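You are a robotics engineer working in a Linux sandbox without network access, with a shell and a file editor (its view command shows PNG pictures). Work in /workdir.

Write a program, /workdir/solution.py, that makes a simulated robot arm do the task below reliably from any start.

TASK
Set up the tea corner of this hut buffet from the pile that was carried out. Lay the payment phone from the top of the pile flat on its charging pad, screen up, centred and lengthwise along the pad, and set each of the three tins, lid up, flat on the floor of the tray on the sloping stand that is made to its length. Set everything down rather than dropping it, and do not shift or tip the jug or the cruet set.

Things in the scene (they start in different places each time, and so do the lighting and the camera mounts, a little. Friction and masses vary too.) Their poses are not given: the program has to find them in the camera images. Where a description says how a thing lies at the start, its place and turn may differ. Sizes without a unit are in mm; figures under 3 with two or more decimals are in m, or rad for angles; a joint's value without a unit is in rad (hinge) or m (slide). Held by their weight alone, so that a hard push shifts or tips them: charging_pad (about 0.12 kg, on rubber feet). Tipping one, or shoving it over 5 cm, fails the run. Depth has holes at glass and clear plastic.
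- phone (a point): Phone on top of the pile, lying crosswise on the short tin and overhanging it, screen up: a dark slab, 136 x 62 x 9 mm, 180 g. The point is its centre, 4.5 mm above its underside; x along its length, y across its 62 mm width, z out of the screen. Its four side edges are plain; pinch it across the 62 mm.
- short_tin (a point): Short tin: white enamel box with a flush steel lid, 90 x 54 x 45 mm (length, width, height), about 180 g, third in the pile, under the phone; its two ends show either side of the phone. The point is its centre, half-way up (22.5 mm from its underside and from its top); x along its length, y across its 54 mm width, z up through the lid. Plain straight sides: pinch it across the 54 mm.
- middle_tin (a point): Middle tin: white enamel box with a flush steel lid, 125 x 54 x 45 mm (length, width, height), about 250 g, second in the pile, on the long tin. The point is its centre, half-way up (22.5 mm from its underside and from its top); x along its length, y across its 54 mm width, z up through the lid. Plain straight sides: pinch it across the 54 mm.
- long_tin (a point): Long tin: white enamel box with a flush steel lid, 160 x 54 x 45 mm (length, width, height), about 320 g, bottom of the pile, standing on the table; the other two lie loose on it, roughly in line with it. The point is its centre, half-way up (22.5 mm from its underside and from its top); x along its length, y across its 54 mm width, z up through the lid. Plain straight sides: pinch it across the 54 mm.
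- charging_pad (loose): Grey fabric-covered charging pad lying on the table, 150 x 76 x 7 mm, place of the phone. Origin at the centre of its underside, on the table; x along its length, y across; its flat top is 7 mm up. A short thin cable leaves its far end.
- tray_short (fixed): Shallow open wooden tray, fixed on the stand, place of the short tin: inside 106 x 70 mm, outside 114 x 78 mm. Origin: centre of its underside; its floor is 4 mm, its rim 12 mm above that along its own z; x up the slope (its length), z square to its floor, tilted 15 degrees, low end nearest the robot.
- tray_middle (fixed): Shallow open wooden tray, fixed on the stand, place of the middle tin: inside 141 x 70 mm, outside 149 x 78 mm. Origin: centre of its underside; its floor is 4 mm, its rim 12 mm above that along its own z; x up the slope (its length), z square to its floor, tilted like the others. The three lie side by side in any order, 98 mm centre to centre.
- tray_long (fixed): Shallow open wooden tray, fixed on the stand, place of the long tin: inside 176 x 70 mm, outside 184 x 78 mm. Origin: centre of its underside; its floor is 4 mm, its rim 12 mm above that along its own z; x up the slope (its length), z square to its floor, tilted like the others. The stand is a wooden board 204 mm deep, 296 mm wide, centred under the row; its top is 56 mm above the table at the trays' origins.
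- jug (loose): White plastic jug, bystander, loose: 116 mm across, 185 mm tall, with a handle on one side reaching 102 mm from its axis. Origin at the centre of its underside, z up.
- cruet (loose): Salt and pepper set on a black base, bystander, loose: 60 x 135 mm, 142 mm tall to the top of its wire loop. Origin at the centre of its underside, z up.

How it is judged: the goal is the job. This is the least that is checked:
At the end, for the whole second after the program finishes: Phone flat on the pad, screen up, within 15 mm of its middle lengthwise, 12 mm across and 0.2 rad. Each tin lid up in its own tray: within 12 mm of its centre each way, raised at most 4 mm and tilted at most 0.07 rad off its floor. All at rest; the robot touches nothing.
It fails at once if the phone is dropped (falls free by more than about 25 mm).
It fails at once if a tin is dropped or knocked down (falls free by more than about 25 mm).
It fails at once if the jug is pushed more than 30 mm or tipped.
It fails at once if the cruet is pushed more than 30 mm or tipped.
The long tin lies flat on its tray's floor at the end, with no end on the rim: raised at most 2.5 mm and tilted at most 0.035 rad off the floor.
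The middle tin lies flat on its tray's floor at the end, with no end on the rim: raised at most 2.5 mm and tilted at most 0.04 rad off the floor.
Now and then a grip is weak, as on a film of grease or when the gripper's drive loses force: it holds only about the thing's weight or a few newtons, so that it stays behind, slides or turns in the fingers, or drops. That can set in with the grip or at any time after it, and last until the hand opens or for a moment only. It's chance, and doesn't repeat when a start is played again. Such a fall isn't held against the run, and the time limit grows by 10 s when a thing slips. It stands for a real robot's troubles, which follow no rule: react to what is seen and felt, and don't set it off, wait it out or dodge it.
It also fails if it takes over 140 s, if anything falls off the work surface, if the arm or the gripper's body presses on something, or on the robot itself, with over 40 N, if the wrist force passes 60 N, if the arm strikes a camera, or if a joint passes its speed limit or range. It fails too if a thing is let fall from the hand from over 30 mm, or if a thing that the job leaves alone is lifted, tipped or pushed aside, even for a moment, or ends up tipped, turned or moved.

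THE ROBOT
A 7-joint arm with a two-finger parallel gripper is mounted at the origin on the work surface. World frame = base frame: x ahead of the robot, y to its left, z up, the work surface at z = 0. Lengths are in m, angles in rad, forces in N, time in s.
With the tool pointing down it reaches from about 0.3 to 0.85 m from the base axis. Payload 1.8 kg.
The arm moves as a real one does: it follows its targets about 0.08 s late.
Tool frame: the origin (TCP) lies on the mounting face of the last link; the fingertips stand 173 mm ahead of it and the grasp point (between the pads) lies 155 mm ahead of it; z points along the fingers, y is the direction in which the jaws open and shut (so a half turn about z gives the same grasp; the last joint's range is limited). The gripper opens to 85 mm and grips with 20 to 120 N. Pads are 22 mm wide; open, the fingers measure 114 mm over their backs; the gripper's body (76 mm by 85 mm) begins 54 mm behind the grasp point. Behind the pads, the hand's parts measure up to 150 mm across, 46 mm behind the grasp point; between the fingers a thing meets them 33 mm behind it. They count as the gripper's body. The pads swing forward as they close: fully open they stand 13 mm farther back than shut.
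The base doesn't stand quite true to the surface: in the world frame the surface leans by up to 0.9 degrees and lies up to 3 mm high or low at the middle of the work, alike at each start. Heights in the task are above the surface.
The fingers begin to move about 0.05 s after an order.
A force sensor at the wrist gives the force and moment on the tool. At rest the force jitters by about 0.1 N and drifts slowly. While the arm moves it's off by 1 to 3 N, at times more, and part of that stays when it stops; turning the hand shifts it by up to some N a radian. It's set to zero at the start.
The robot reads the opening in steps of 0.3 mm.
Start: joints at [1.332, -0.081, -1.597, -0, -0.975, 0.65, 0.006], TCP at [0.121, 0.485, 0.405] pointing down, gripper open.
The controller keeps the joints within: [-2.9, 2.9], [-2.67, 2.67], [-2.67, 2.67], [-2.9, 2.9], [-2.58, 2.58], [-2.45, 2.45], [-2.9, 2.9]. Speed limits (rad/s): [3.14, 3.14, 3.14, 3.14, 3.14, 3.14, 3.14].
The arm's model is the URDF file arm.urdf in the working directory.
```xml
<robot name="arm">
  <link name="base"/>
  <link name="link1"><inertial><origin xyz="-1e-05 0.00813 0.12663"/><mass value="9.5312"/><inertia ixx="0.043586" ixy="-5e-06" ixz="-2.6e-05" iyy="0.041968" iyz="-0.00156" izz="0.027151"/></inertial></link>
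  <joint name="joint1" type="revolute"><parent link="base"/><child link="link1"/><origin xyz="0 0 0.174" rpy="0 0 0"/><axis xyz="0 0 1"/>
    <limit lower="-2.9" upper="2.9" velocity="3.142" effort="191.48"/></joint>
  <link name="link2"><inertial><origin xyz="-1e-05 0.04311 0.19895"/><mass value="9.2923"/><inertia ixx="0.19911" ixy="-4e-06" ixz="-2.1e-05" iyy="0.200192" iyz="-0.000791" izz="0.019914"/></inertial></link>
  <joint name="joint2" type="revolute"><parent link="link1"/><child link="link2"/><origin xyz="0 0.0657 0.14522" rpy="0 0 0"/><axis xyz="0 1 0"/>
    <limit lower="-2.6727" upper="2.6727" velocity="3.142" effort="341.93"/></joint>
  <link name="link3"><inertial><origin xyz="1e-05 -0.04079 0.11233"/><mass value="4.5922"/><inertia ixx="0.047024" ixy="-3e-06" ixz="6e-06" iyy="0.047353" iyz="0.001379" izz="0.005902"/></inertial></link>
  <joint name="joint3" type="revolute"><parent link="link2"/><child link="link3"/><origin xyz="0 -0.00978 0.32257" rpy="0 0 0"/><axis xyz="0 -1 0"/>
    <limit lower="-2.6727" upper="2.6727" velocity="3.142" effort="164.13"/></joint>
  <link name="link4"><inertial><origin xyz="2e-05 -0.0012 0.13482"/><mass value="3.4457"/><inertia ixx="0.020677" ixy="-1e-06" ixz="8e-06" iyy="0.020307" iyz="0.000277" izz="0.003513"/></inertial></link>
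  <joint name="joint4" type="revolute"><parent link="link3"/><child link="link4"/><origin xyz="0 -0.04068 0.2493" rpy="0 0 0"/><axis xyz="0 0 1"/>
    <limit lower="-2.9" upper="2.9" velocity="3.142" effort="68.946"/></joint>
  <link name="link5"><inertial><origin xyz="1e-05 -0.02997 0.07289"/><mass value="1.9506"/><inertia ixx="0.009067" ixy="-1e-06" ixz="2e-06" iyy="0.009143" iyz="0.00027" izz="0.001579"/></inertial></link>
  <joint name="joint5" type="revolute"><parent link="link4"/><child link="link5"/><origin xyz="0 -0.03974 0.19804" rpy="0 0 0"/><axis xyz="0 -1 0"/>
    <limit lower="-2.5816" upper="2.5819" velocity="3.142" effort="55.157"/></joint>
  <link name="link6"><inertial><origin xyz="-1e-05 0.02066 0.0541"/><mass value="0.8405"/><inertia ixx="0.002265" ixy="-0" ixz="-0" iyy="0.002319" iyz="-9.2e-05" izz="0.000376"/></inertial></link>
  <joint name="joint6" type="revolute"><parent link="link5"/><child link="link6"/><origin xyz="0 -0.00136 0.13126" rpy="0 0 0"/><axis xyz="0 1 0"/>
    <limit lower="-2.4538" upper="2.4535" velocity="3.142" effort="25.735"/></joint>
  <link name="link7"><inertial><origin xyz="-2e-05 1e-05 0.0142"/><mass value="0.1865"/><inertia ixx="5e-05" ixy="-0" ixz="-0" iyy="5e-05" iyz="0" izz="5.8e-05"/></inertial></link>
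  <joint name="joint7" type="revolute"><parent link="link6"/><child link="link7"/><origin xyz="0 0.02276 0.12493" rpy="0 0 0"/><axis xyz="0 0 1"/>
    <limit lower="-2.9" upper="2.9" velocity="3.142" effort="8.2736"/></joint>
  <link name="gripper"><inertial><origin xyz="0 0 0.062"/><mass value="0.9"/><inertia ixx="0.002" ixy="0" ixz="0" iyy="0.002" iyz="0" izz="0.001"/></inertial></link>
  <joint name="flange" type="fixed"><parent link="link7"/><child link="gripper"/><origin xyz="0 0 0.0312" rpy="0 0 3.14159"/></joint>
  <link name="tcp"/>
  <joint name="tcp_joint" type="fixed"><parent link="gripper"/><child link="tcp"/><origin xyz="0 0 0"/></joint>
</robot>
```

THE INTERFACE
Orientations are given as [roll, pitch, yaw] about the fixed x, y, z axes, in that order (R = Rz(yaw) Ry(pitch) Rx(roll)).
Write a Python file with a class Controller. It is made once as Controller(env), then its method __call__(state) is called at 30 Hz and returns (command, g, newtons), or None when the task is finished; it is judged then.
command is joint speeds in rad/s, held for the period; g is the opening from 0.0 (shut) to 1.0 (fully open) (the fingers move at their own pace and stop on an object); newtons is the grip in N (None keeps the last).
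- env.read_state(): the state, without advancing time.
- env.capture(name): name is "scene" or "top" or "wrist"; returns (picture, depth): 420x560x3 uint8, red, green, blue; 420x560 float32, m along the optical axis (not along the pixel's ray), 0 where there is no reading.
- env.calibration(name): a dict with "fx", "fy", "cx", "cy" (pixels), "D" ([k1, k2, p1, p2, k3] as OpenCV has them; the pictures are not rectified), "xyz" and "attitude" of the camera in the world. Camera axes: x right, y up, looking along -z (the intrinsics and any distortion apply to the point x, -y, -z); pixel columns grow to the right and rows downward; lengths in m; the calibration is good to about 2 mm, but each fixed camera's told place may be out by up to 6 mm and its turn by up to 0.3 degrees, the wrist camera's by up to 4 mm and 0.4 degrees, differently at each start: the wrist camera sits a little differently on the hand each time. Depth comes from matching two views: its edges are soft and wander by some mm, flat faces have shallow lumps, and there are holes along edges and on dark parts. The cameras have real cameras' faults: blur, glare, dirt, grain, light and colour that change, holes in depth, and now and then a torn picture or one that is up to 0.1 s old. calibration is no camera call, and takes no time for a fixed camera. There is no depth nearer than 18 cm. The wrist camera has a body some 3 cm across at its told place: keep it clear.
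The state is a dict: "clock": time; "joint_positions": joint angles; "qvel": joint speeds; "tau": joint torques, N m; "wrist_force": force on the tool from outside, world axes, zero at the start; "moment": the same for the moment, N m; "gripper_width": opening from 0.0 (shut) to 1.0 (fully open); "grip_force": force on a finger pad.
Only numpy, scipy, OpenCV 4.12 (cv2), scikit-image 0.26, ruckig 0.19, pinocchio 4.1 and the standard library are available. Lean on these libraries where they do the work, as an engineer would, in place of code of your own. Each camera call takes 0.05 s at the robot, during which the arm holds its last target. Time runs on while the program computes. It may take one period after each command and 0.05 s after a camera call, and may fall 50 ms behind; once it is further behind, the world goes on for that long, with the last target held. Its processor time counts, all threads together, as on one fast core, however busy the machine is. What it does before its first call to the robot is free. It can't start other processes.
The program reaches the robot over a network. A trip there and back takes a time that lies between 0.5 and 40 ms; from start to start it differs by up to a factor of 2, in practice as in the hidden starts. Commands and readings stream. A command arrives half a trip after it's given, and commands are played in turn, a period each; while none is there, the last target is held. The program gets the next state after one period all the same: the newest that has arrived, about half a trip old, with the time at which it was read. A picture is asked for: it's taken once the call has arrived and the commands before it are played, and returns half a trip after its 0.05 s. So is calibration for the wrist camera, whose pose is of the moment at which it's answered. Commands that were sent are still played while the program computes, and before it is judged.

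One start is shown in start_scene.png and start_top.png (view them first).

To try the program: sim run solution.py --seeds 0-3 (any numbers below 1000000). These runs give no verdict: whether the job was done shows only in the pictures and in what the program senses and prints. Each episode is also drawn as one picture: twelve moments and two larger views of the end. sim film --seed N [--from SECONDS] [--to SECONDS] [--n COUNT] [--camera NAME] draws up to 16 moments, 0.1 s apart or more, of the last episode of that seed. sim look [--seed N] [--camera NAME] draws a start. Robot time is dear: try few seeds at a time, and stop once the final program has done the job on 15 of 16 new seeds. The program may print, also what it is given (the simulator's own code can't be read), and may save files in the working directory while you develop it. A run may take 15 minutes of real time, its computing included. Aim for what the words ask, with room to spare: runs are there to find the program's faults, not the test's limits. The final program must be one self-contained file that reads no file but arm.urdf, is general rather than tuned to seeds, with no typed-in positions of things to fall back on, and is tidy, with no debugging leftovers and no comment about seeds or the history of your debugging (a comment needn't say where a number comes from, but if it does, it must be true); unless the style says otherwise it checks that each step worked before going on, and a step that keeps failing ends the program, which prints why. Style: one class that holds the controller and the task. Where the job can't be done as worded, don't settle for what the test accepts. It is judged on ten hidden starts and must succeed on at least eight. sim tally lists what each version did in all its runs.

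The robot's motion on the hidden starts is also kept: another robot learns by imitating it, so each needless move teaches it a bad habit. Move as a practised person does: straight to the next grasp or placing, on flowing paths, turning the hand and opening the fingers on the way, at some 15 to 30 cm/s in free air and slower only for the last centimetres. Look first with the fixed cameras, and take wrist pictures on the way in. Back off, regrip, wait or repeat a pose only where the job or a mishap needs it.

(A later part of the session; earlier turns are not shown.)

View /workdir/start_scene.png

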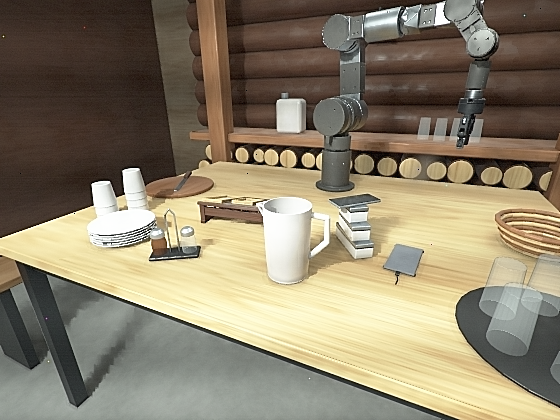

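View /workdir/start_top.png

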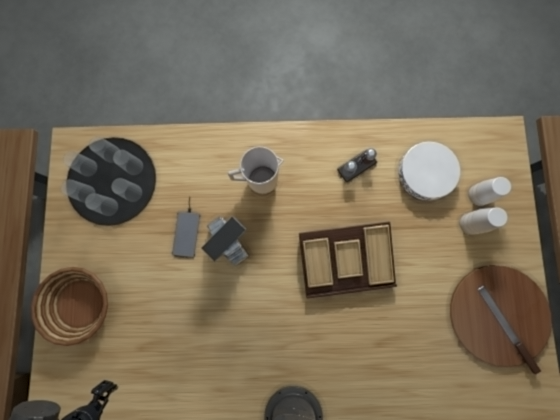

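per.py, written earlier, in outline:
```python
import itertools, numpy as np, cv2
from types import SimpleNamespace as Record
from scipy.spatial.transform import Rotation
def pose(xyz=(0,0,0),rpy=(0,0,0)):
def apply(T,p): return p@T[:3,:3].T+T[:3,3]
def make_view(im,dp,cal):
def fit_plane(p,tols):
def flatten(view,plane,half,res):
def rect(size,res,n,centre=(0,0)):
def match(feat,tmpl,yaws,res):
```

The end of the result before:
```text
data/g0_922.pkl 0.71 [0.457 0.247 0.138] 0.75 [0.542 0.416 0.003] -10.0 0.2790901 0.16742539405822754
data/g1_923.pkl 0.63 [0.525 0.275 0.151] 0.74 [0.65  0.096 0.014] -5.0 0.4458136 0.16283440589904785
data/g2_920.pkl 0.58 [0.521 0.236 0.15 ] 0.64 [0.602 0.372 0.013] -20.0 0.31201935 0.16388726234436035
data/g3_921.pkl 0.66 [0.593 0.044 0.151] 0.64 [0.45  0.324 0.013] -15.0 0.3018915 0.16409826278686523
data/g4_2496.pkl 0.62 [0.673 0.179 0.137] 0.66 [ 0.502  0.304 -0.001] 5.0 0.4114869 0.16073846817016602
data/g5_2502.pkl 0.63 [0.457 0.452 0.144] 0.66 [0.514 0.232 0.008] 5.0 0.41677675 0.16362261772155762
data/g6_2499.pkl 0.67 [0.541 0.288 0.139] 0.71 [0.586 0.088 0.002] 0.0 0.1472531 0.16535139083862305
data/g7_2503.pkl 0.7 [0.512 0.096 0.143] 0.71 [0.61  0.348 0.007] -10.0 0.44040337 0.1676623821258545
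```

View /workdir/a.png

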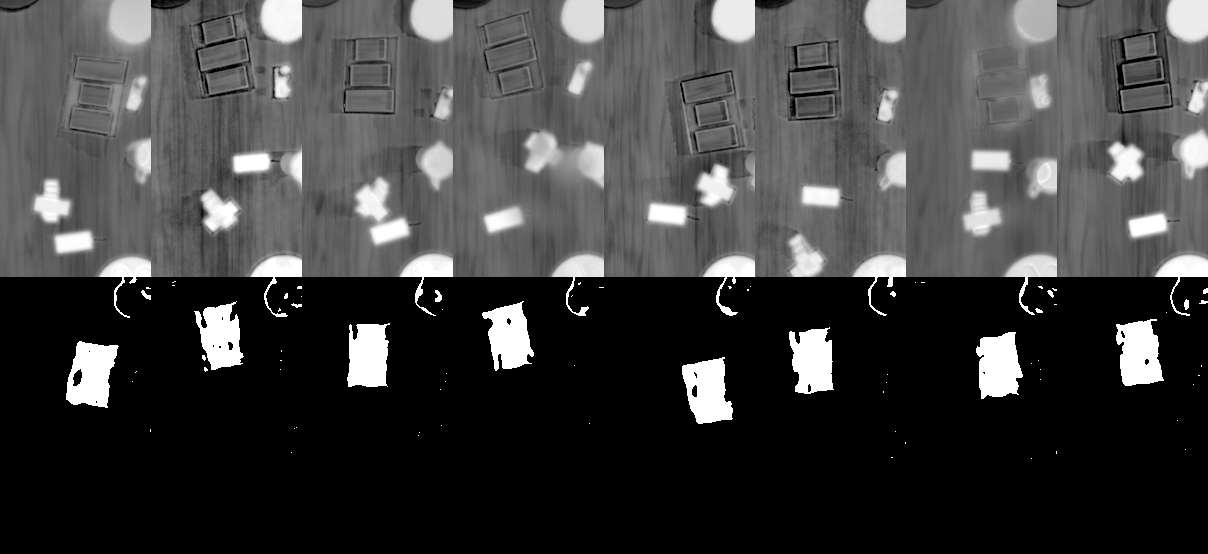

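```bash
cd /workdir; cat > tour.py <<'E'
exec(open('/workdir/per.py').read())
import pinocchio as pin, ruckig, pickle, os
DT=1/30
def hand(x):
    T=np.eye(4);T[:3,:3]=Rotation.from_rotvec([x[3],x[4],0]).as_matrix()@Rotation.from_euler('xyz',[np.pi,0,x[5]]).as_matrix();T[:3,3]=x[:3]-.155*T[:3,2];return T
def profile(d,v,a=.8,j=6):
    i=ruckig.InputParameter(1);i.current_position=[0];i.target_position=[d];i.max_velocity=[v];i.max_acceleration=[a];i.max_jerk=[j]
    t=ruckig.Trajectory(1);ruckig.Ruckig(1).calculate(i,t)
    return np.array([t.at_time(min(s,t.duration))[0][0] for s in np.arange(DT,t.duration+DT,DT)])/d
class Controller:
    def __init__(s,env):
        s.env=env;s.m=pin.buildModelFromUrdf('arm.urdf');s.d=s.m.createData();s.f=s.m.getFrameId('tcp')
        s.st=env.read_state();s.q=np.array(s.st['joint_positions']);s.q0=s.q.copy();s.log=[];s.pics=[];s.g=1.;s.n=40
        T=s.fk(s.q);s.x=np.r_[T[:3,3]+.155*T[:3,2],0,0,np.arctan2(T[1,0],T[0,0])]
        s.task=s.run()
    def fk(s,q):
        pin.framesForwardKinematics(s.m,s.d,q);return s.d.oMf[s.f].homogeneous.copy()
    def pic(s,n,tag):
        a=s.env.read_state();p=s.env.capture(n);b=s.env.read_state();c=s.env.calibration(n);e=s.env.read_state()
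        s.pics.append((tag,p,c,a,b,e));return make_view(*p,c)
    def go(s,x,v=.28,stop=None):
        x0=s.x.copy();d=max(np.linalg.norm(x[:3]-x0[:3]),.2*np.linalg.norm(x[3:]-x0[3:]))
        for u in profile(d,v):
            s.x=x0+u*(x-x0);yield
            if stop and stop():return
    def wait(s,n):
        for _ in range(n):yield
    def run(s):
        v=s.pic('top','top');s.pic('wrist','start')
        P=apply(v.T,v.points[::3,::3].reshape(-1,3));P=P[(P[:,0]>.2)&(P[:,0]<.85)&(abs(P[:,1])<.5)&(abs(P[:,2])<.03)]
        w=fit_plane(P,(.015,.008,.005));table=pose((.55,0,w@[.55,0,1]),(w[1],-w[0],0));res=.004
        rgb,h=flatten(v,table@pose((0,0,.144)),(.3,.55),res)
        feat=np.where(np.isnan(h),0,np.where(abs(h)<.012,1,-1)).astype(np.float32)
        _,T=match(feat,outline((.136,.062),res,.012),np.radians(np.arange(-90,90,5)),res);phone=table@T
        rgb,h=flatten(v,table@pose((0,0,.007)),(.3,.55),res)
        warm=np.log((rgb[...,0]+5)/(rgb[...,2]+5));grey=np.where(h>.02,0,np.clip((np.median(warm)-warm)/.2-1,-1,1)).astype(np.float32)
        _,T=match(grey,outline((.150,.076),res,.012),np.radians(np.arange(-90,90,5)),res);pad=table@T
        rgb,h=flatten(v,table@pose((0,0,.06)),(.3,.55),res)
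        ok=np.isfinite(h).astype(np.float32);hs=cv2.GaussianBlur(np.nan_to_num(h),(0,0),3)/(cv2.GaussianBlur(ok,(0,0),3)+1e-6)
        gy,gx=np.gradient(hs,res);m=(abs(np.hypot(gx,gy)-.27)<.15)&(abs(hs)<.04)&(gx>0)
        _,_,stt,c=cv2.connectedComponentsWithStats(m.astype(np.uint8));c=c[1+np.argmax(stt[1:,4])];c=(c-np.array(m.shape[::-1])//2)*res+[.55,0]
        yaw=lambda T:np.arctan2(T[1,0],T[0,0])
        yield from s.wait(20)
        s.pic('wrist','start2')
        yield from s.go(np.r_[phone[:2,3],.225,0,0,yaw(phone)]);yield from s.wait(12);s.pic('wrist','phone')
        yield from s.go(np.r_[phone[:2,3],.24,0,0,yaw(pad)])
        yield from s.go(np.r_[c,.24,0,-SLOPE,0]);
        yield from s.go(np.r_[c,.17,0,-SLOPE,0]);yield from s.wait(12);s.pic('wrist','stand')
        yield from s.go(np.r_[c,.24,0,-SLOPE,0]);
        yield from s.go(np.r_[pad[:2,3],.24,0,0,yaw(pad)])
        s.g=62/85
        yield from s.go(np.r_[pad[:2,3],.1,0,0,yaw(pad)]);yield from s.wait(12);s.pic('wrist','pad')
        for g in (62/85,0):
            s.g=g
            yield from s.go(np.r_[pad[:2,3],.04,0,0,yaw(pad)]);yield from s.wait(20)
            f0=s.st['wrist_force'][2]
            yield from s.go(np.r_[pad[:2,3],.005,0,0,yaw(pad)],.015,lambda:s.st['wrist_force'][2]-f0>4)
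            yield from s.wait(15);s.pic('wrist','touch')
            yield from s.go(s.x+[0,0,.02,0,0,0])
        pickle.dump((s.log,s.pics),open(f'/workdir/data/t{phone[1,3]:.3f}.pkl','wb'))
    def __call__(s,st):
        s.st=st
        try: next(s.task)
        except StopIteration: return None
        T=hand(s.x);q=s.q.copy()
        for i in range(2):
            C=s.fk(q);J=pin.computeFrameJacobian(s.m,s.d,q,s.f,pin.LOCAL_WORLD_ALIGNED)
            e=np.r_[T[:3,3]-C[:3,3],pin.log3(T[:3,:3]@C[:3,:3].T)]
            q+=J.T@np.linalg.solve(J@J.T+1e-6*np.eye(6),e)
        qd=np.clip((q-s.q)/DT,-2,2);s.q=s.q+qd*DT
        s.log.append((st,s.q.copy(),s.x.copy(),s.g))
        return qd,s.g,s.n
E
sim run tour.py --seeds 0-1; ls data pics
```

```text
seed 0: ran (23.22 s, 0.2 s of it while the program computed)
  peaks (forces smoothed over 0.04 s; joint_speed as a share of its limit): {'wrist_N': 9.97, 'joint_speed': 0.45}
seed 1: ran (21.97 s, 0.2 s of it while the program computed)
  peaks (forces smoothed over 0.04 s; joint_speed as a share of its limit): {'wrist_N': 10.77, 'joint_speed': 0.21}
seed 0 drawn, picture: /workdir/pics/film_10_0.png
seed 1 drawn, picture: /workdir/pics/film_10_1.png
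2 run
data:
g0_922.pkl
g1_923.pkl
g2_920.pkl
g3_921.pkl
g4_2496.pkl
g5_2502.pkl
g6_2499.pkl
g7_2503.pkl
t0.044.pkl
t0.248.pkl

pics:
film_10_0.png
film_10_1.png
```

```bash
cd /workdir; python -c "import matplotlib" ; cat > k3.py <<'E'
from per import *
import pickle,glob,pinocchio as pin
np.set_printoptions(precision=4,suppress=True,linewidth=170)
m=pin.buildModelFromUrdf('arm.urdf');da=m.createData();fid=m.getFrameId('tcp')
def fk(q):
    pin.framesForwardKinematics(m,da,np.array(q));return da.oMf[fid].homogeneous.copy()
rows=[]
for f in sorted(glob.glob('data/t*.pkl')):
    log,pics=pickle.load(open(f,'rb'))
    row=[]
    for tag,p,c,a,b,e in pics[1:]:
        T=fk(b['joint_positions']);X=np.linalg.inv(T)@pose(c['xyz'],c['attitude'])
        v=make_view(*p,c);P=apply(v.T,v.points[v.depth>0][::5]);P=P[abs(P[:,2])<.02];w=fit_plane(P,(.01,.004,.002))
        g=T[:3,3]+.155*T[:3,2]
        print(tag,a['clock'],b['clock'],e['clock'],X[:3,3],Rotation.from_matrix(X[:3,:3]).as_euler('xyz'),'g',g,'plane',w[:2],w@[g[0],g[1],1],b['gripper_width']*85,b['wrist_force'])
        if tag in('phone','stand','pad'):row.append(p[0][...,::-1])
    rows.append(np.hstack(row))
    if '248' in f:
      for i,(st,q,x,g) in enumerate(log):
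        if i%6==0 or i>len(log)-75:
            T=fk(st['joint_positions']);print(i,round(st['clock'],3),x[:3],((T[:3,3]+.155*T[:3,2]-x[:3])*1000).round(1),st['wrist_force'].round(1),round(st['gripper_width']*85,1))
cv2.imwrite('a.png',np.vstack(rows))
E
python k3.py
```

View /workdir/a.png

View /workdir/pics/film_10_0.png

```text
start 0.0583 0.125 0.15 [ 0.0795 -0.0101  0.0304] [ 2.8298 -0.0004  1.5709] g [0.1193 0.4797 0.2408] plane [-0.0033  0.0074] 0.0020283577595721705 84.88056206088991 [-0.0668  0.0362  0.3745]
start2 1.0167 1.0833 1.1 [ 0.0795 -0.0102  0.0306] [ 2.8295 -0.0004  1.5708] g [0.1211 0.4843 0.2489] plane [-0.0039  0.0053] 0.001262679153028101 84.88056206088991 [-0.1025  0.0558 -0.0393]
phone 4.3 4.3667 4.3833 [ 0.0794 -0.0101  0.0307] [ 2.8293 -0.0004  1.5709] g [0.5999 0.0445 0.2349] plane [0.0019 0.011 ] 0.002916639810837453 84.88056206088991 [ 2.6515 -1.2619 -0.4485]
stand 8.6167 8.6917 8.7083 [ 0.0795 -0.0102  0.0307] [ 2.8294 -0.0004  1.5709] g [ 0.4784 -0.3208  0.1802] plane [0.0096 0.0101] 0.0016877309882139203 84.88056206088991 [ 4.0705 -4.9659  1.5821]
pad 13.675 13.7417 13.7583 [ 0.0794 -0.0101  0.0307] [ 2.8294 -0.0004  1.5709] g [0.4571 0.3288 0.1094] plane [0.0048 0.013 ] 0.002637061962349374 62.02810304449648 [ 4.2172 -6.4864 -0.0904]
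touch 17.5917 17.6583 17.6833 [ 0.0794 -0.0101  0.0307] [ 2.8294 -0.0004  1.5709] g [0.458  0.3296 0.0213] plane [0. 0.] 0.0 62.02810304449648 [ 2.5467 -6.9006  9.2533]
touch 21.3167 21.3833 21.4 [ 0.0794 -0.0101  0.0307] [ 2.8294 -0.0004  1.5709] g [0.4581 0.3293 0.0269] plane [-0.0034  0.0152] 0.0020775662023831357 0.0 [ 1.8934 -7.3715  9.7145]
start 0.0583 0.1333 0.15 [ 0.0795 -0.0102  0.0306] [ 2.8296 -0.0004  1.5709] g [0.1194 0.4798 0.241 ] plane [0.0004 0.0055] 0.0018193006766556198 84.88056206088991 [-0.2608  0.4767  0.4059]
start2 1.0167 1.0917 1.1083 [ 0.0795 -0.0102  0.0306] [ 2.8295 -0.0004  1.5709] g [0.1211 0.4843 0.2489] plane [-0.0002  0.0039] 0.0012564260385548244 84.88056206088991 [-0.1738 -0.0032  0.1256]
phone 3.475 3.5417 3.5667 [ 0.0795 -0.0101  0.0307] [ 2.8294 -0.0004  1.5709] g [0.4634 0.2508 0.2344] plane [0.0031 0.0091] 0.0024337983330418424 84.88056206088991 [-4.6211  0.2625 -0.6418]
stand 7.4 7.4667 7.4833 [ 0.0795 -0.0101  0.0305] [ 2.8297 -0.0003  1.5709] g [ 0.6217 -0.1675  0.1808] plane [0.0085 0.0076] 0.0030087127749804255 84.88056206088991 [-5.0313 -0.1105 -0.4805]
pad 12.25 12.325 12.3417 [ 0.0795 -0.0101  0.0306] [ 2.8294 -0.0004  1.5709] g [0.5484 0.421  0.1104] plane [0.0032 0.0091] 0.003328923775138794 62.02810304449648 [-4.874   0.5058 -0.2049]
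touch 16.2417 16.3167 16.3333 [ 0.0794 -0.0101  0.0307] [ 2.8294 -0.0004  1.5709] g [0.5495 0.4214 0.0222] plane [ 0.2667 -0.1022] 0.022420978069105313 62.02810304449648 [-7.1363 -0.2404  9.8166]
touch 20.0667 20.1333 20.1583 [ 0.0795 -0.0101  0.0307] [ 2.8294 -0.0004  1.5709] g [0.5495 0.4212 0.0278] plane [-0.0083  0.0112] 0.0025586068521893587 0.0 [-7.532  -1.3726 10.3555]
0 0.0 [0.1193 0.4795 0.2406] [0. 0. 0.] [0. 0. 0.] 84.9
6 0.55 [0.1193 0.4795 0.2406] [0.1 1.8 4.1] [-0.2  1.4  1.2] 84.9
12 0.75 [0.1193 0.4795 0.2406] [1.1 2.4 5.2] [ 0.1  0.4 -0.8] 84.9
18 0.95 [0.1193 0.4795 0.2406] [1.7 3.6 6.8] [-0.1  0.3 -0.3] 84.9
24 1.242 [0.1231 0.4769 0.2404] [-1.9  7.9  9. ] [ 0.1  0.1 -0.1] 84.9
30 1.442 [0.1495 0.4588 0.2392] [-18.3  24.4  14.4] [ 0.3  1.1 -0. ] 84.9
36 1.642 [0.1944 0.4281 0.2371] [-26.4  29.1  13.8] [-1.7  1.3 -0.8] 84.9
42 1.842 [0.2406 0.3966 0.235 ] [-25.   28.7  14.2] [-1.  -0.1  1.3] 84.9
48 2.042 [0.2868 0.365  0.2329] [-23.9  28.2  14.2] [-2.5 -0.3 -0.1] 84.9
54 2.242 [0.333  0.3334 0.2307] [-24.3  25.5  15.1] [-0.8  0.5  0.1] 84.9
60 2.442 [0.3792 0.3019 0.2286] [-24.7  23.9  12.2] [-3.6 -0.7 -0.1] 84.9
66 2.642 [0.4245 0.2708 0.2265] [-23.5  22.9  12.2] [-3.2 -0.1  0.2] 84.9
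72 2.842 [0.453  0.2514 0.2252] [-9.7 13.1 11.1] [-3.3 -0.7 -0.2] 84.9
78 3.042 [0.458 0.248 0.225] [4.3 3.2 9.9] [-3.9 -0.5 -0.6] 84.9
84 3.242 [0.458 0.248 0.225] [ 5.3  2.7 10. ] [-4.6  0.3 -0.2] 84.9
90 3.442 [0.458 0.248 0.225] [5.4 2.8 9.6] [-4.7  0.2 -0.2] 84.9
96 3.733 [0.458  0.248  0.2283] [5.6 2.5 6.2] [-4.6  0.3 -0.7] 84.9
102 3.933 [0.458  0.248  0.2378] [6.8 3.  2.2] [-5.4  0.5 -1.2] 84.9
108 4.133 [0.458 0.248 0.24 ] [7.6 3.5 6.8] [-4.6  0.6 -0.3] 84.9
114 4.333 [0.4607 0.2408 0.24  ] [3.6 9.5 8.4] [-5.2  1.  -0.4] 84.9
120 4.533 [0.474 0.206 0.24 ] [-2.1 29.2 12.9] [-4.5  1.8  0.3] 84.9
126 4.733 [0.4937 0.1542 0.24  ] [-5.6 35.3 12.5] [-4.4  0.7  0.4] 84.9
132 4.933 [0.5136 0.1019 0.24  ] [-7.7 33.5 12.4] [-5.6  0.4 -0.4] 84.9
138 5.133 [0.5335 0.0495 0.24  ] [-7.8 32.1 12.6] [-4.4  0.6 -0.3] 84.9
144 5.333 [ 0.5534 -0.0028  0.24  ] [-8.  30.1 15. ] [-5.7  0.1  0.1] 84.9
150 5.533 [ 0.5733 -0.0551  0.24  ] [-11.5  29.8  11. ] [-4.6  0.4 -0.3] 84.9
156 5.733 [ 0.5932 -0.1075  0.24  ] [-11.6  29.6  11.4] [-5.5  1.3 -0.8] 84.9
162 5.933 [ 0.6094 -0.15    0.24  ] [-8.7 20.4 11.2] [-4.8 -0.4 -1.1] 84.9
168 6.133 [ 0.6148 -0.1642  0.24  ] [-1.8  1.3 10.5] [-4.8 -0.3 -1.2] 84.9
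174 6.333 [ 0.6149 -0.1644  0.2376] [ 3.2 -2.3 13.6] [-5.4  0.9 -1.2] 84.9
180 6.533 [ 0.6149 -0.1644  0.2119] [ 9.  -4.  37.2] [-4.6  0.3  0.8] 84.9
186 6.733 [ 0.6149 -0.1644  0.1784] [ 5.6 -2.7 30. ] [-5.7 -0.9 -0.9] 84.9
192 6.933 [ 0.6149 -0.1644  0.17  ] [ 4.9 -2.4 10.7] [-5.5  0.4 -2. ] 84.9
198 7.133 [ 0.6149 -0.1644  0.17  ] [ 7.  -3.1 10.9] [-5.2  0.3 -0.3] 84.9
204 7.333 [ 0.6149 -0.1644  0.17  ] [ 6.9 -3.1 10.9] [-5.2  0.1 -0.7] 84.9
210 7.617 [ 0.6149 -0.1644  0.1746] [ 6.5 -3.   5.8] [-5.5  0.4 -1.4] 84.9
216 7.817 [ 0.6149 -0.1644  0.2044] [  3.1  -1.5 -17.7] [-6.5  0.5 -1.9] 84.9
222 8.017 [ 0.6149 -0.1644  0.2349] [ 7.7 -2.2 -3.6] [-5.3  0.8  0.6] 84.9
228 8.217 [ 0.6149 -0.1644  0.24  ] [ 6.9 -2.  12.4] [-5.   0.5 -0.7] 84.9
234 8.417 [ 0.6139 -0.1567  0.24  ] [ 6.6 -9.3 11.8] [-5.  -0.3 -0.4] 84.9
240 8.617 [ 0.6093 -0.1198  0.24  ] [ 10.6 -29.6  13.8] [-4.8 -0.3 -1.1] 84.9
246 8.817 [ 0.6024 -0.0648  0.24  ] [ 12.  -36.3  13.9] [-4.9 -0.7 -0.9] 84.9
252 9.017 [ 0.5954 -0.0093  0.24  ] [ 12.2 -34.7  14.1] [-5.5 -0.5 -1.6] 84.9
258 9.217 [0.5884 0.0463 0.24  ] [ 10.9 -33.8  12.4] [-4.6  0.3 -0.4] 84.9
264 9.417 [0.5814 0.1019 0.24  ] [  9.6 -33.3  12.8] [-5.3  0.6 -0.9] 84.9
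270 9.617 [0.5744 0.1574 0.24  ] [  9.2 -32.8  12.4] [-5.6  0.4 -0.2] 84.9
276 9.817 [0.5675 0.213  0.24  ] [  7.3 -32.9  11.6] [-4.   0.2  0.3] 84.9
282 10.017 [0.5605 0.2685 0.24  ] [  6.8 -33.5  11.2] [-5.   1.  -0.9] 84.9
288 10.217 [0.5535 0.3241 0.24  ] [  7.5 -34.9  11.1] [-4.5 -0.4  0.5] 84.9
294 10.417 [0.5467 0.3783 0.24  ] [  7.2 -33.2  10.8] [-5.2  0.6 -0.7] 84.9
300 10.617 [0.5426 0.411  0.24  ] [  4.6 -15.7   9.7] [-4.4  1.4 -0.8] 84.9
306 10.817 [0.542 0.416 0.24 ] [3.  1.2 9.4] [-5.2  1.8 -0.5] 84.9
312 11.017 [0.542  0.416  0.2323] [ 3.8  2.7 18.5] [-5.   0.8 -0.2] 72.8
318 11.217 [0.542  0.416  0.1951] [ 7.3  5.6 43.8] [-4.8  1.4  1.8] 62.0
324 11.417 [0.542  0.416  0.1407] [ 4.8  4.1 44.2] [-4.5  0.9 -1.3] 62.0
330 11.617 [0.542 0.416 0.106] [ 4.2  3.7 25.8] [-6.1  0.3 -1.6] 62.0
336 11.817 [0.542 0.416 0.1  ] [ 5.4  4.5 10.4] [-5.   0.5 -1. ] 62.0
342 12.017 [0.542 0.416 0.1  ] [ 6.6  5.4 10.8] [-4.5  0.3 -0.3] 62.0
348 12.217 [0.542 0.416 0.1  ] [ 6.6  5.5 10.9] [-4.6  0.8 -0. ] 62.0
354 12.508 [0.542  0.416  0.0923] [ 6.6  4.6 17.8] [-5.2  0.6  0.3] 62.0
360 12.708 [0.542  0.416  0.0613] [ 8.2  5.8 33.5] [-4.9  0.1  1.7] 62.0
366 12.908 [0.542  0.416  0.0409] [ 5.1  3.3 16.1] [-4.4  0.4 -1.2] 62.0
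372 13.108 [0.542 0.416 0.04 ] [6.7 4.5 8.9] [-5.   1.   0.1] 62.0
378 13.308 [0.542 0.416 0.04 ] [6.8 4.5 8.5] [-4.6  0.8 -0.4] 62.0
384 13.508 [0.542 0.416 0.04 ] [6.7 4.4 8.4] [-5.1  0.7 -0.2] 62.0
390 13.708 [0.542 0.416 0.04 ] [6.6 4.6 8.5] [-5.   0.5 -0.7] 62.0
396 13.908 [0.542  0.416  0.0373] [ 6.7  4.6 11.3] [-4.9  0.4 -0.8] 62.0
402 14.108 [0.542  0.416  0.0343] [ 8.   5.7 14.6] [-4.9  0.4 -0.2] 62.0
408 14.308 [0.542  0.416  0.0313] [ 8.5  6.1 14.4] [-4.9  0.6 -0.2] 62.0
414 14.508 [0.542  0.416  0.0283] [ 7.6  5.4 12.4] [-4.9  1.  -0.6] 62.0
420 14.708 [0.542  0.416  0.0253] [ 7.4  5.3 12. ] [-4.8  0.7 -0.2] 62.0
426 14.908 [0.542  0.416  0.0223] [ 7.4  5.2 11.8] [-5.2  0.7 -0.1] 62.0
432 15.108 [0.542  0.416  0.0193] [ 7.4  5.3 11.8] [-5.  -0.  -0.2] 62.0
438 15.308 [0.542  0.416  0.0163] [ 7.4  5.3 11.7] [-5.   0.7 -0.6] 62.0
444 15.508 [0.542  0.416  0.0133] [ 7.4  5.3 11.8] [-4.8  0.7 -0.2] 62.0
450 15.708 [0.542  0.416  0.0103] [ 7.5  5.3 12.2] [-6.1  0.4  3.2] 62.0
456 15.908 [0.542  0.416  0.0103] [ 7.5  5.4 11.9] [-7.1 -0.1  9.6] 62.0
462 16.108 [0.542  0.416  0.0103] [ 7.6  5.4 11.9] [-7.3 -0.8  9.8] 62.0
468 16.4 [0.542  0.416  0.0113] [ 7.6  5.4 11. ] [-7.  -0.6  9.7] 62.0
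474 16.6 [0.542  0.416  0.0253] [ 7.5  5.4 -3. ] [-6.5 -0.1  4.4] 62.0
480 16.8 [0.542  0.416  0.0303] [6.1 4.4 4.1] [-5.2  0.5  0.3] 62.0
486 17.0 [0.542  0.416  0.0358] [6.  4.2 2.2] [-5.   0.7 -0.6] 49.0
492 17.2 [0.542 0.416 0.04 ] [7.4 5.3 8.8] [-4.9  0.9 -0.4] 18.9
498 17.4 [0.542 0.416 0.04 ] [ 7.   5.  10.3] [-5.3  0.1 -0.8] 0.0
504 17.6 [0.542 0.416 0.04 ] [ 7.1  5.1 10.5] [-5.   0.5 -0.5] 0.0
510 17.8 [0.542 0.416 0.04 ] [ 7.3  5.2 10.8] [-5.3  0.8 -0.5] 0.0
516 18.0 [0.542  0.416  0.0387] [ 7.4  5.3 12.2] [-5.   0.8 -0. ] 0.0
519 18.1 [0.542  0.416  0.0372] [ 7.3  5.2 13.6] [-4.7  0.6 -0.3] 0.0
520 18.133 [0.542  0.416  0.0367] [ 7.5  5.4 14.3] [-5.   0.7 -0. ] 0.0
521 18.167 [0.542  0.416  0.0362] [ 7.5  5.4 14.8] [-4.9  0.4  0.3] 0.0
522 18.2 [0.542  0.416  0.0358] [ 7.5  5.5 15.1] [-4.5  0.6  0.4] 0.0
523 18.233 [0.542  0.416  0.0353] [ 7.2  5.2 14.8] [-5.   0.5  0.2] 0.0
524 18.267 [0.542  0.416  0.0348] [ 6.9  4.8 14.4] [-4.8  0.4 -0.2] 0.0
525 18.3 [0.542  0.416  0.0343] [ 6.7  4.7 14.1] [-4.8  0.6 -0.5] 0.0
526 18.333 [0.542  0.416  0.0338] [ 6.7  4.7 13.8] [-4.7  0.4 -0.5] 0.0
527 18.367 [0.542  0.416  0.0333] [ 6.8  4.9 13.7] [-4.9  0.4 -0.1] 0.0
528 18.4 [0.542  0.416  0.0328] [ 7.1  5.1 13.8] [-4.7  0.4 -0.3] 0.0
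529 18.433 [0.542  0.416  0.0323] [ 7.5  5.4 13.8] [-5.1  0.5 -0.4] 0.0
530 18.467 [0.542  0.416  0.0318] [ 7.8  5.6 13.9] [-5.   0.4  0.1] 0.0
531 18.5 [0.542  0.416  0.0312] [ 8.1  5.8 13.9] [-5.2  0.6  0. ] 0.0
532 18.533 [0.542  0.416  0.0307] [ 8.2  5.9 13.9] [-4.9  0.7  0.3] 0.0
533 18.567 [0.542  0.416  0.0302] [ 8.2  5.9 13.8] [-5.2  0.5  0.2] 0.0
534 18.6 [0.542  0.416  0.0297] [ 8.1  5.8 13.5] [-5.1  0.7 -0.2] 0.0
535 18.633 [0.542  0.416  0.0292] [ 7.8  5.6 13.1] [-4.7  0.8 -0.3] 0.0
536 18.667 [0.542  0.416  0.0287] [ 7.7  5.3 12.7] [-4.7  0.2 -0.5] 0.0
537 18.7 [0.542  0.416  0.0282] [ 7.5  5.2 12.5] [-4.7  0.5 -0.2] 0.0
538 18.733 [0.542  0.416  0.0277] [ 7.5  5.  12.2] [-4.9 -0.1 -0.4] 0.0
539 18.767 [0.542  0.416  0.0272] [ 7.4  5.1 12.1] [-4.8  0.9 -0.3] 0.0
540 18.8 [0.542  0.416  0.0267] [ 7.4  5.1 12.1] [-4.8  0.5 -0.5] 0.0
541 18.833 [0.542  0.416  0.0262] [ 7.5  5.1 12.1] [-5.3  0.7 -0.2] 0.0
542 18.867 [0.542  0.416  0.0257] [ 7.5  5.1 12. ] [-4.8  0.3  0.1] 0.0
543 18.9 [0.542  0.416  0.0252] [ 7.5  5.1 12. ] [-4.8  0.2  0.1] 0.0
544 18.933 [0.542  0.416  0.0247] [ 7.5  5.1 12. ] [-4.9  0.2  0.1] 0.0
545 18.967 [0.542  0.416  0.0242] [ 7.5  5.1 12. ] [-4.8  0.3 -0.3] 0.0
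546 19.0 [0.542  0.416  0.0237] [ 7.5  5.1 12. ] [-4.9  0.5 -0.4] 0.0
547 19.033 [0.542  0.416  0.0232] [ 7.4  5.1 11.9] [-5.2  0.2 -0.1] 0.0
548 19.067 [0.542  0.416  0.0227] [ 7.4  5.1 11.8] [-5.   0.2 -0.4] 0.0
549 19.1 [0.542  0.416  0.0222] [ 7.4  5.1 11.9] [-4.9  0.7 -0.4] 0.0
550 19.133 [0.542  0.416  0.0217] [ 7.5  5.1 11.8] [-4.9  0.3 -0.2] 0.0
551 19.167 [0.542  0.416  0.0212] [ 7.4  5.1 11.8] [-5.2  0.1 -0.1] 0.0
552 19.2 [0.542  0.416  0.0207] [ 7.4  5.1 11.8] [-5.1  0.4 -0. ] 0.0
553 19.233 [0.542  0.416  0.0202] [ 7.5  5.1 11.8] [-4.6  0.2 -0.3] 0.0
554 19.267 [0.542  0.416  0.0197] [ 7.5  5.1 11.8] [-4.9  0.2 -0.4] 0.0
555 19.3 [0.542  0.416  0.0192] [ 7.5  5.1 11.8] [-4.9  0.4 -0.5] 0.0
556 19.333 [0.542  0.416  0.0187] [ 7.5  5.1 11.8] [-4.9  0.4 -0.2] 0.0
557 19.367 [0.542  0.416  0.0182] [ 7.5  5.1 11.8] [-4.7  0.3 -0.4] 0.0
558 19.4 [0.542  0.416  0.0177] [ 7.5  5.1 11.8] [-4.5  0.3 -0.5] 0.0
559 19.433 [0.542  0.416  0.0172] [ 7.5  5.1 11.8] [-4.9  0.5 -0.3] 0.0
560 19.467 [0.542  0.416  0.0167] [ 7.5  5.1 11.8] [-5.   0.2 -0.3] 0.0
561 19.5 [0.542  0.416  0.0162] [ 7.5  5.2 11.8] [-5.1  0.4  2.6] 0.0
562 19.533 [0.542  0.416  0.0157] [ 7.5  5.1 12.2] [-5.7 -0.1  3. ] 0.0
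563 19.567 [0.542  0.416  0.0157] [ 7.5  5.1 12.2] [-6.1 -0.5  5. ] 0.0
564 19.6 [0.542  0.416  0.0157] [ 7.5  5.2 12.1] [-6.6 -0.9  8. ] 0.0
565 19.633 [0.542  0.416  0.0157] [ 7.6  5.2 12.1] [-7.3 -1.   9. ] 0.0
566 19.667 [0.542  0.416  0.0157] [ 7.6  5.2 12.1] [-7.6 -1.  10.4] 0.0
567 19.7 [0.542  0.416  0.0157] [ 7.6  5.2 12.1] [-7.3 -1.3 10.4] 0.0
568 19.733 [0.542  0.416  0.0157] [ 7.6  5.2 12.1] [-7.4 -1.3 10.2] 0.0
569 19.767 [0.542  0.416  0.0157] [ 7.6  5.2 12.1] [-7.6 -1.2 10. ] 0.0
570 19.8 [0.542  0.416  0.0157] [ 7.6  5.2 12.1] [-7.4 -1.3 10.3] 0.0
571 19.833 [0.542  0.416  0.0157] [ 7.6  5.2 12.1] [-7.5 -1.2 10. ] 0.0
572 19.867 [0.542  0.416  0.0157] [ 7.6  5.2 12.1] [-7.4 -1.1 10.2] 0.0
573 19.9 [0.542  0.416  0.0157] [ 7.6  5.2 12.1] [-7.6 -1.1 10. ] 0.0
574 19.933 [0.542  0.416  0.0157] [ 7.6  5.2 12.1] [-7.6 -1.2 10.4] 0.0
575 19.967 [0.542  0.416  0.0157] [ 7.6  5.2 12.1] [-7.3 -0.9 10.3] 0.0
576 20.0 [0.542  0.416  0.0157] [ 7.6  5.2 12.1] [-7.4 -1.  10.2] 0.0
577 20.033 [0.542  0.416  0.0157] [ 7.6  5.2 12.1] [-7.5 -1.2 10.3] 0.0
578 20.067 [0.542  0.416  0.0158] [ 7.6  5.2 12. ] [-7.7 -1.2 10.4] 0.0
579 20.192 [0.542 0.416 0.016] [ 7.6  5.2 11.8] [-7.6 -1.2  9.9] 0.0
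580 20.225 [0.542  0.416  0.0167] [ 7.6  5.2 11.1] [-7.3 -1.  10.5] 0.0
581 20.258 [0.542  0.416  0.0181] [7.6 5.2 9.7] [-7.6 -1.2 10.2] 0.0
582 20.292 [0.542  0.416  0.0202] [7.6 5.2 7.7] [-7.5 -1.  10.1] 0.0
583 20.325 [0.542  0.416  0.0227] [7.6 5.2 5.2] [-7.5 -1.1 10.4] 0.0
584 20.358 [0.542  0.416  0.0254] [7.6 5.2 2.4] [-7.8 -1.1 10.1] 0.0
585 20.392 [0.542  0.416  0.0282] [ 7.6  5.2 -0.4] [-7.2 -1.2  9.9] 0.0
586 20.425 [0.542  0.416  0.0308] [ 7.6  5.2 -2.9] [-6.1 -0.4  4.2] 0.0
587 20.458 [0.542 0.416 0.033] [ 7.5  5.2 -4.8] [-4.5  0.5 -1.3] 0.0
588 20.492 [0.542  0.416  0.0345] [ 7.   4.8 -5.2] [-4.5  0.9 -1.6] 0.0
589 20.525 [0.542  0.416  0.0353] [ 6.1  4.  -4. ] [-5.   0.6 -0.9] 0.0
590 20.558 [0.542  0.416  0.0357] [ 5.6  3.6 -1.4] [-5.6 -0.3 -0.6] 0.0
591 20.592 [0.542  0.416  0.0357] [5.7 3.7 1.5] [-5.3 -0.2  0.2] 0.0
592 20.625 [0.542  0.416  0.0358] [6.1 4.1 4. ] [-5.4 -0.4  0. ] 0.0
Traceback (most recent call last):
  File "<string>", line 1, in <module>
    import matplotlib
ModuleNotFoundError: No module named 'matplotlib'
numpy/_core/fromnumeric.py:3860: RuntimeWarning: Mean of empty slice.
  return _methods._mean(a, axis=axis, dtype=dtype,
numpy/_core/_methods.py:144: RuntimeWarning: invalid value encountered in scalar divide
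  ret = ret.dtype.type(ret / rcount)
```

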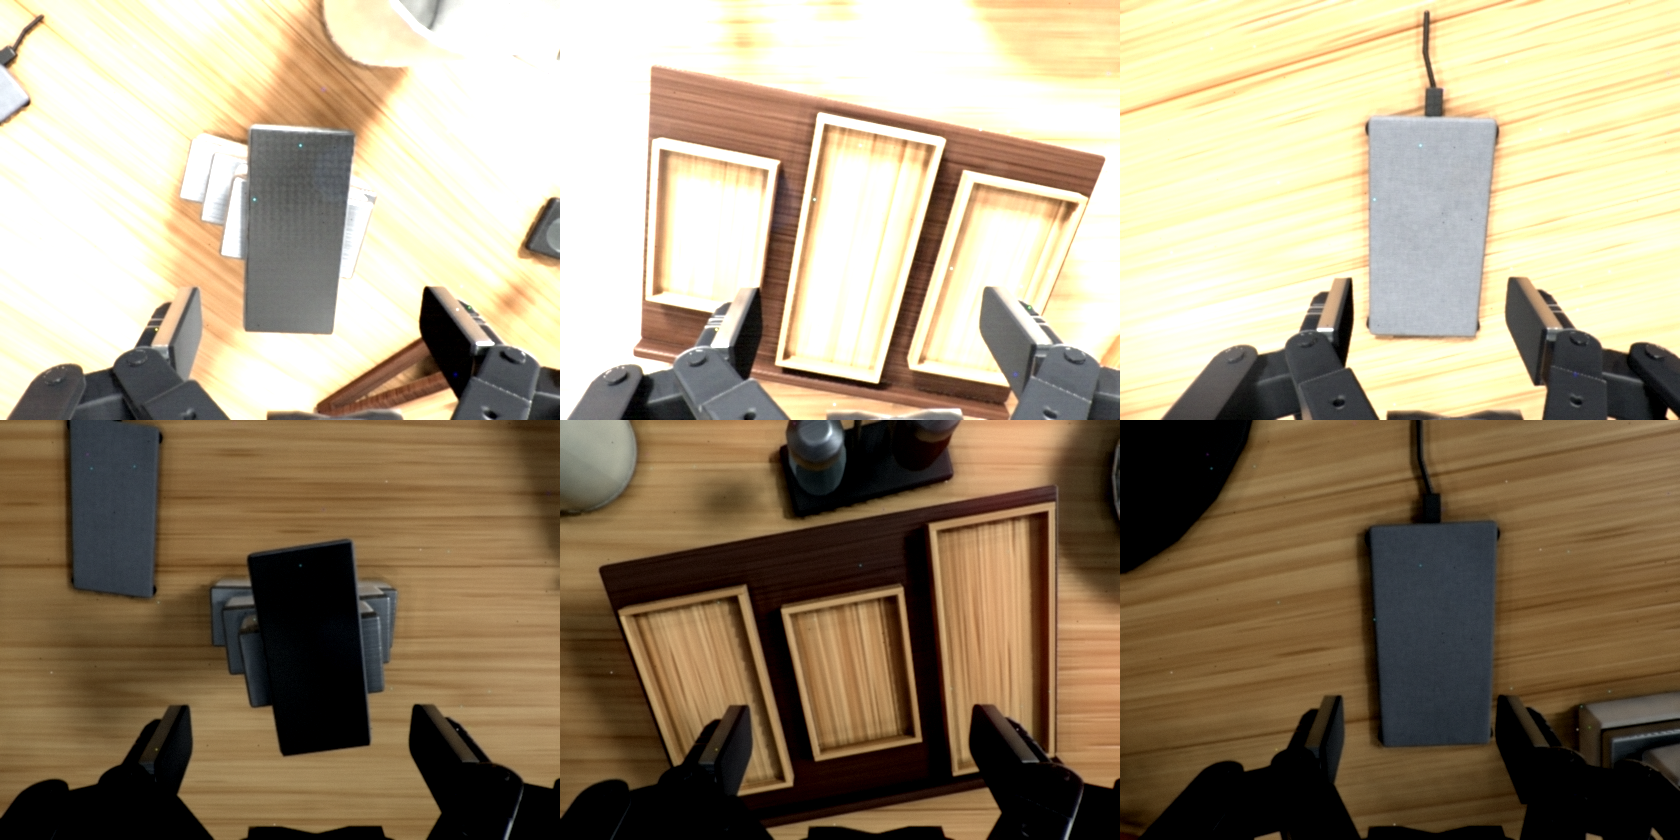

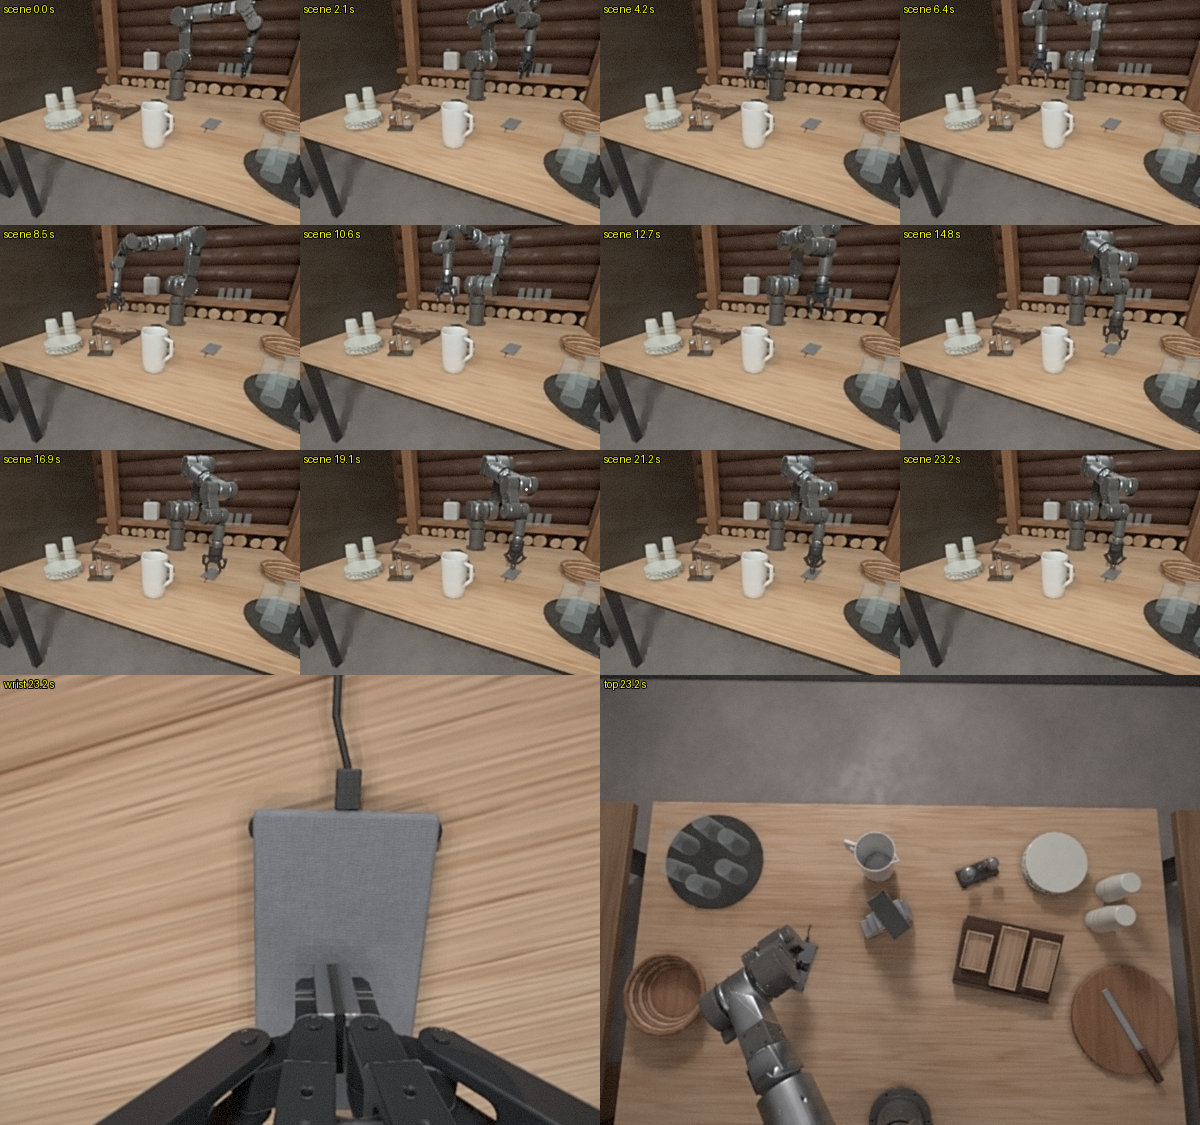

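```bash
cd /workdir; cat > k4.py <<'E'
from per import *
import pickle,glob,pinocchio as pin
np.set_printoptions(precision=2,suppress=True,linewidth=170)
q0=np.array([1.332, -0.081, -1.597, -0, -0.975, 0.65, 0.006])
rows=[]
for f in sorted(glob.glob('data/t*.pkl')):
    log,pics=pickle.load(open(f,'rb'))
    off=q0-log[0][0]['joint_positions']
    Q=np.array([l[1] for l in log])+off;M=np.array([l[0]['joint_positions'] for l in log])
    for i in range(10,len(log)-1):
        if abs(Q[i]-Q[i-9]).max()<1e-6 and abs(Q[i+1]-Q[i]).max()>1e-6: print(i,(M[i]-Q[i])*1000,Q[i])
    for lag in np.arange(2,5.1,.5):
        D=np.array([np.interp(np.arange(len(Q))-lag,np.arange(len(Q)),Q[:,j]) for j in range(7)]).T
        print(lag,((M-D)[30:]*1000).std(0))
    row=[]
    for tag,p,c,a,b,e in pics:
        if tag in('phone','stand','pad'):
            v=make_view(*p,c);z=apply(v.T,v.points)[...,2]
            h=cv2.applyColorMap(np.clip((z+.005)/(.16 if tag!='pad' else .02)*255,0,255).astype(np.uint8),cv2.COLORMAP_TURBO);h[v.depth==0]=0
            h[cv2.Canny(v.rgb.astype(np.uint8),60,120)>0]=255
            row.append(h)
    rows.append(np.hstack(row))
cv2.imwrite('a.png',np.vstack(rows))
E
python k4.py
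```

View /workdir/a.png

```text
19 [-0.8   0.35 -2.93  0.35 -1.06  0.89  0.05] [ 1.33 -0.1  -1.62 -0.   -0.97  0.63  0.01]
115 [ 0.98 -1.46 -0.68 -0.4  -0.66  0.11  0.25] [ 0.08  0.19 -1.37 -0.   -0.85  0.71 -0.62]
242 [-0.01  0.71 -0.24 -0.12  0.15  0.31  0.16] [-0.71 -0.05 -1.74  0.18 -0.82  0.42 -0.75]
391 [ 0.43  0.06  0.95 -0.05  0.08  0.52  0.29] [ 0.63  0.17 -1.63 -0.   -0.81  0.51  0.89]
432 [ 0.43  1.19 -0.87 -0.06  0.1   0.27  0.28] [ 0.63  0.25 -1.68 -0.   -0.75  0.45  0.89]
506 [ 0.46 -1.33  1.49  0.17 -1.04  3.44  0.53] [ 0.63  0.29 -1.69 -0.   -0.72  0.42  0.89]
552 [-0.06 -0.96  0.35  0.31 -0.52  0.65  0.32] [ 0.63  0.25 -1.68 -0.   -0.75  0.45  0.89]
615 [-0.02 -1.45  1.49  0.26 -1.14  3.42  0.06] [ 0.63  0.28 -1.69 -0.   -0.73  0.42  0.89]
2.0 [17.84 11.52 11.64  4.14  5.75  6.92 22.87]
2.5 [12.78  8.93  9.06  3.31  4.7   5.37 16.31]
3.0 [7.74 6.43 6.52 2.5  3.71 3.89 9.78]
3.5 [2.75 4.24 4.09 1.76 2.84 2.54 3.32]
4.0 [2.57 3.07 2.18 1.2  2.26 1.74 3.65]
4.5 [ 7.56  4.02  2.61  1.12  2.19  2.17 10.07]
5.0 [12.61  6.13  4.76  1.62  2.7   3.41 16.63]
19 [-0.82  0.37 -2.95  0.42 -1.07  0.88  0.06] [ 1.33 -0.1  -1.62 -0.   -0.97  0.63  0.01]
90 [ 1.14 -1.04 -0.53 -0.42 -0.55  0.18  0.29] [ 0.5  -0.02 -1.57 -0.   -0.93  0.63  0.5 ]
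205 [-0.41  0.7  -0.13 -0.07  0.24  0.23  0.17] [-0.31  0.1  -1.6   0.08 -0.74  0.43 -0.33]
348 [ 1.23 -0.2   1.09 -0.03  0.18  0.45  0.28] [ 0.66  0.52 -1.23 -0.   -0.69  0.68  0.83]
389 [ 0.06  1.24 -1.07  0.03  0.21  0.26  0.26] [ 0.66  0.58 -1.27 -0.   -0.65  0.62  0.83]
465 [ 0.1  -1.87  1.81  0.16 -1.08  4.24  0.68] [ 0.66  0.62 -1.28 -0.   -0.63  0.6   0.83]
512 [ 0.04 -0.98  0.26  0.4  -0.75  0.78  0.28] [ 0.66  0.58 -1.27 -0.   -0.65  0.62  0.83]
577 [ 0.15 -1.99  1.89 -0.2  -1.15  4.44  0.27] [ 0.66  0.61 -1.28 -0.   -0.63  0.6   0.83]
2.0 [14.94  8.82  9.83  3.35  5.32  6.62 15.68]
2.5 [10.67  7.    7.71  2.79  4.48  5.08 11.16]
3.0 [6.42 5.24 5.65 2.25 3.69 3.62 6.67]
3.5 [2.27 3.64 3.74 1.75 2.95 2.34 2.22]
4.0 [2.39 2.51 2.37 1.35 2.35 1.79 2.57]
4.5 [6.56 2.62 2.66 1.13 2.   2.46 7.  ]
5.0 [10.82  3.84  4.26  1.21  2.05  3.77 11.52]
```

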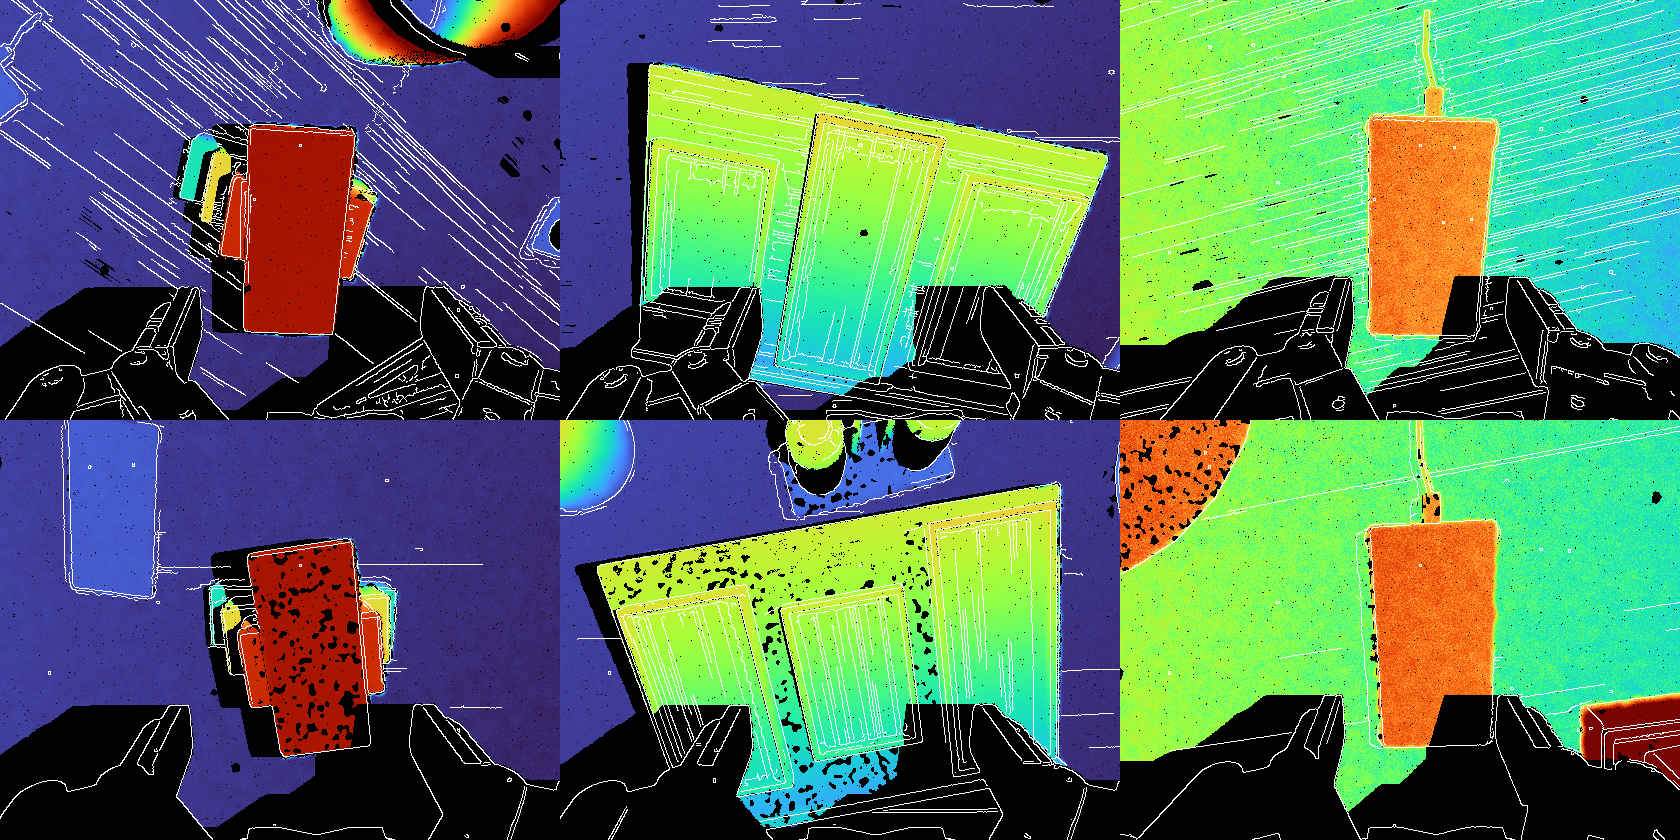

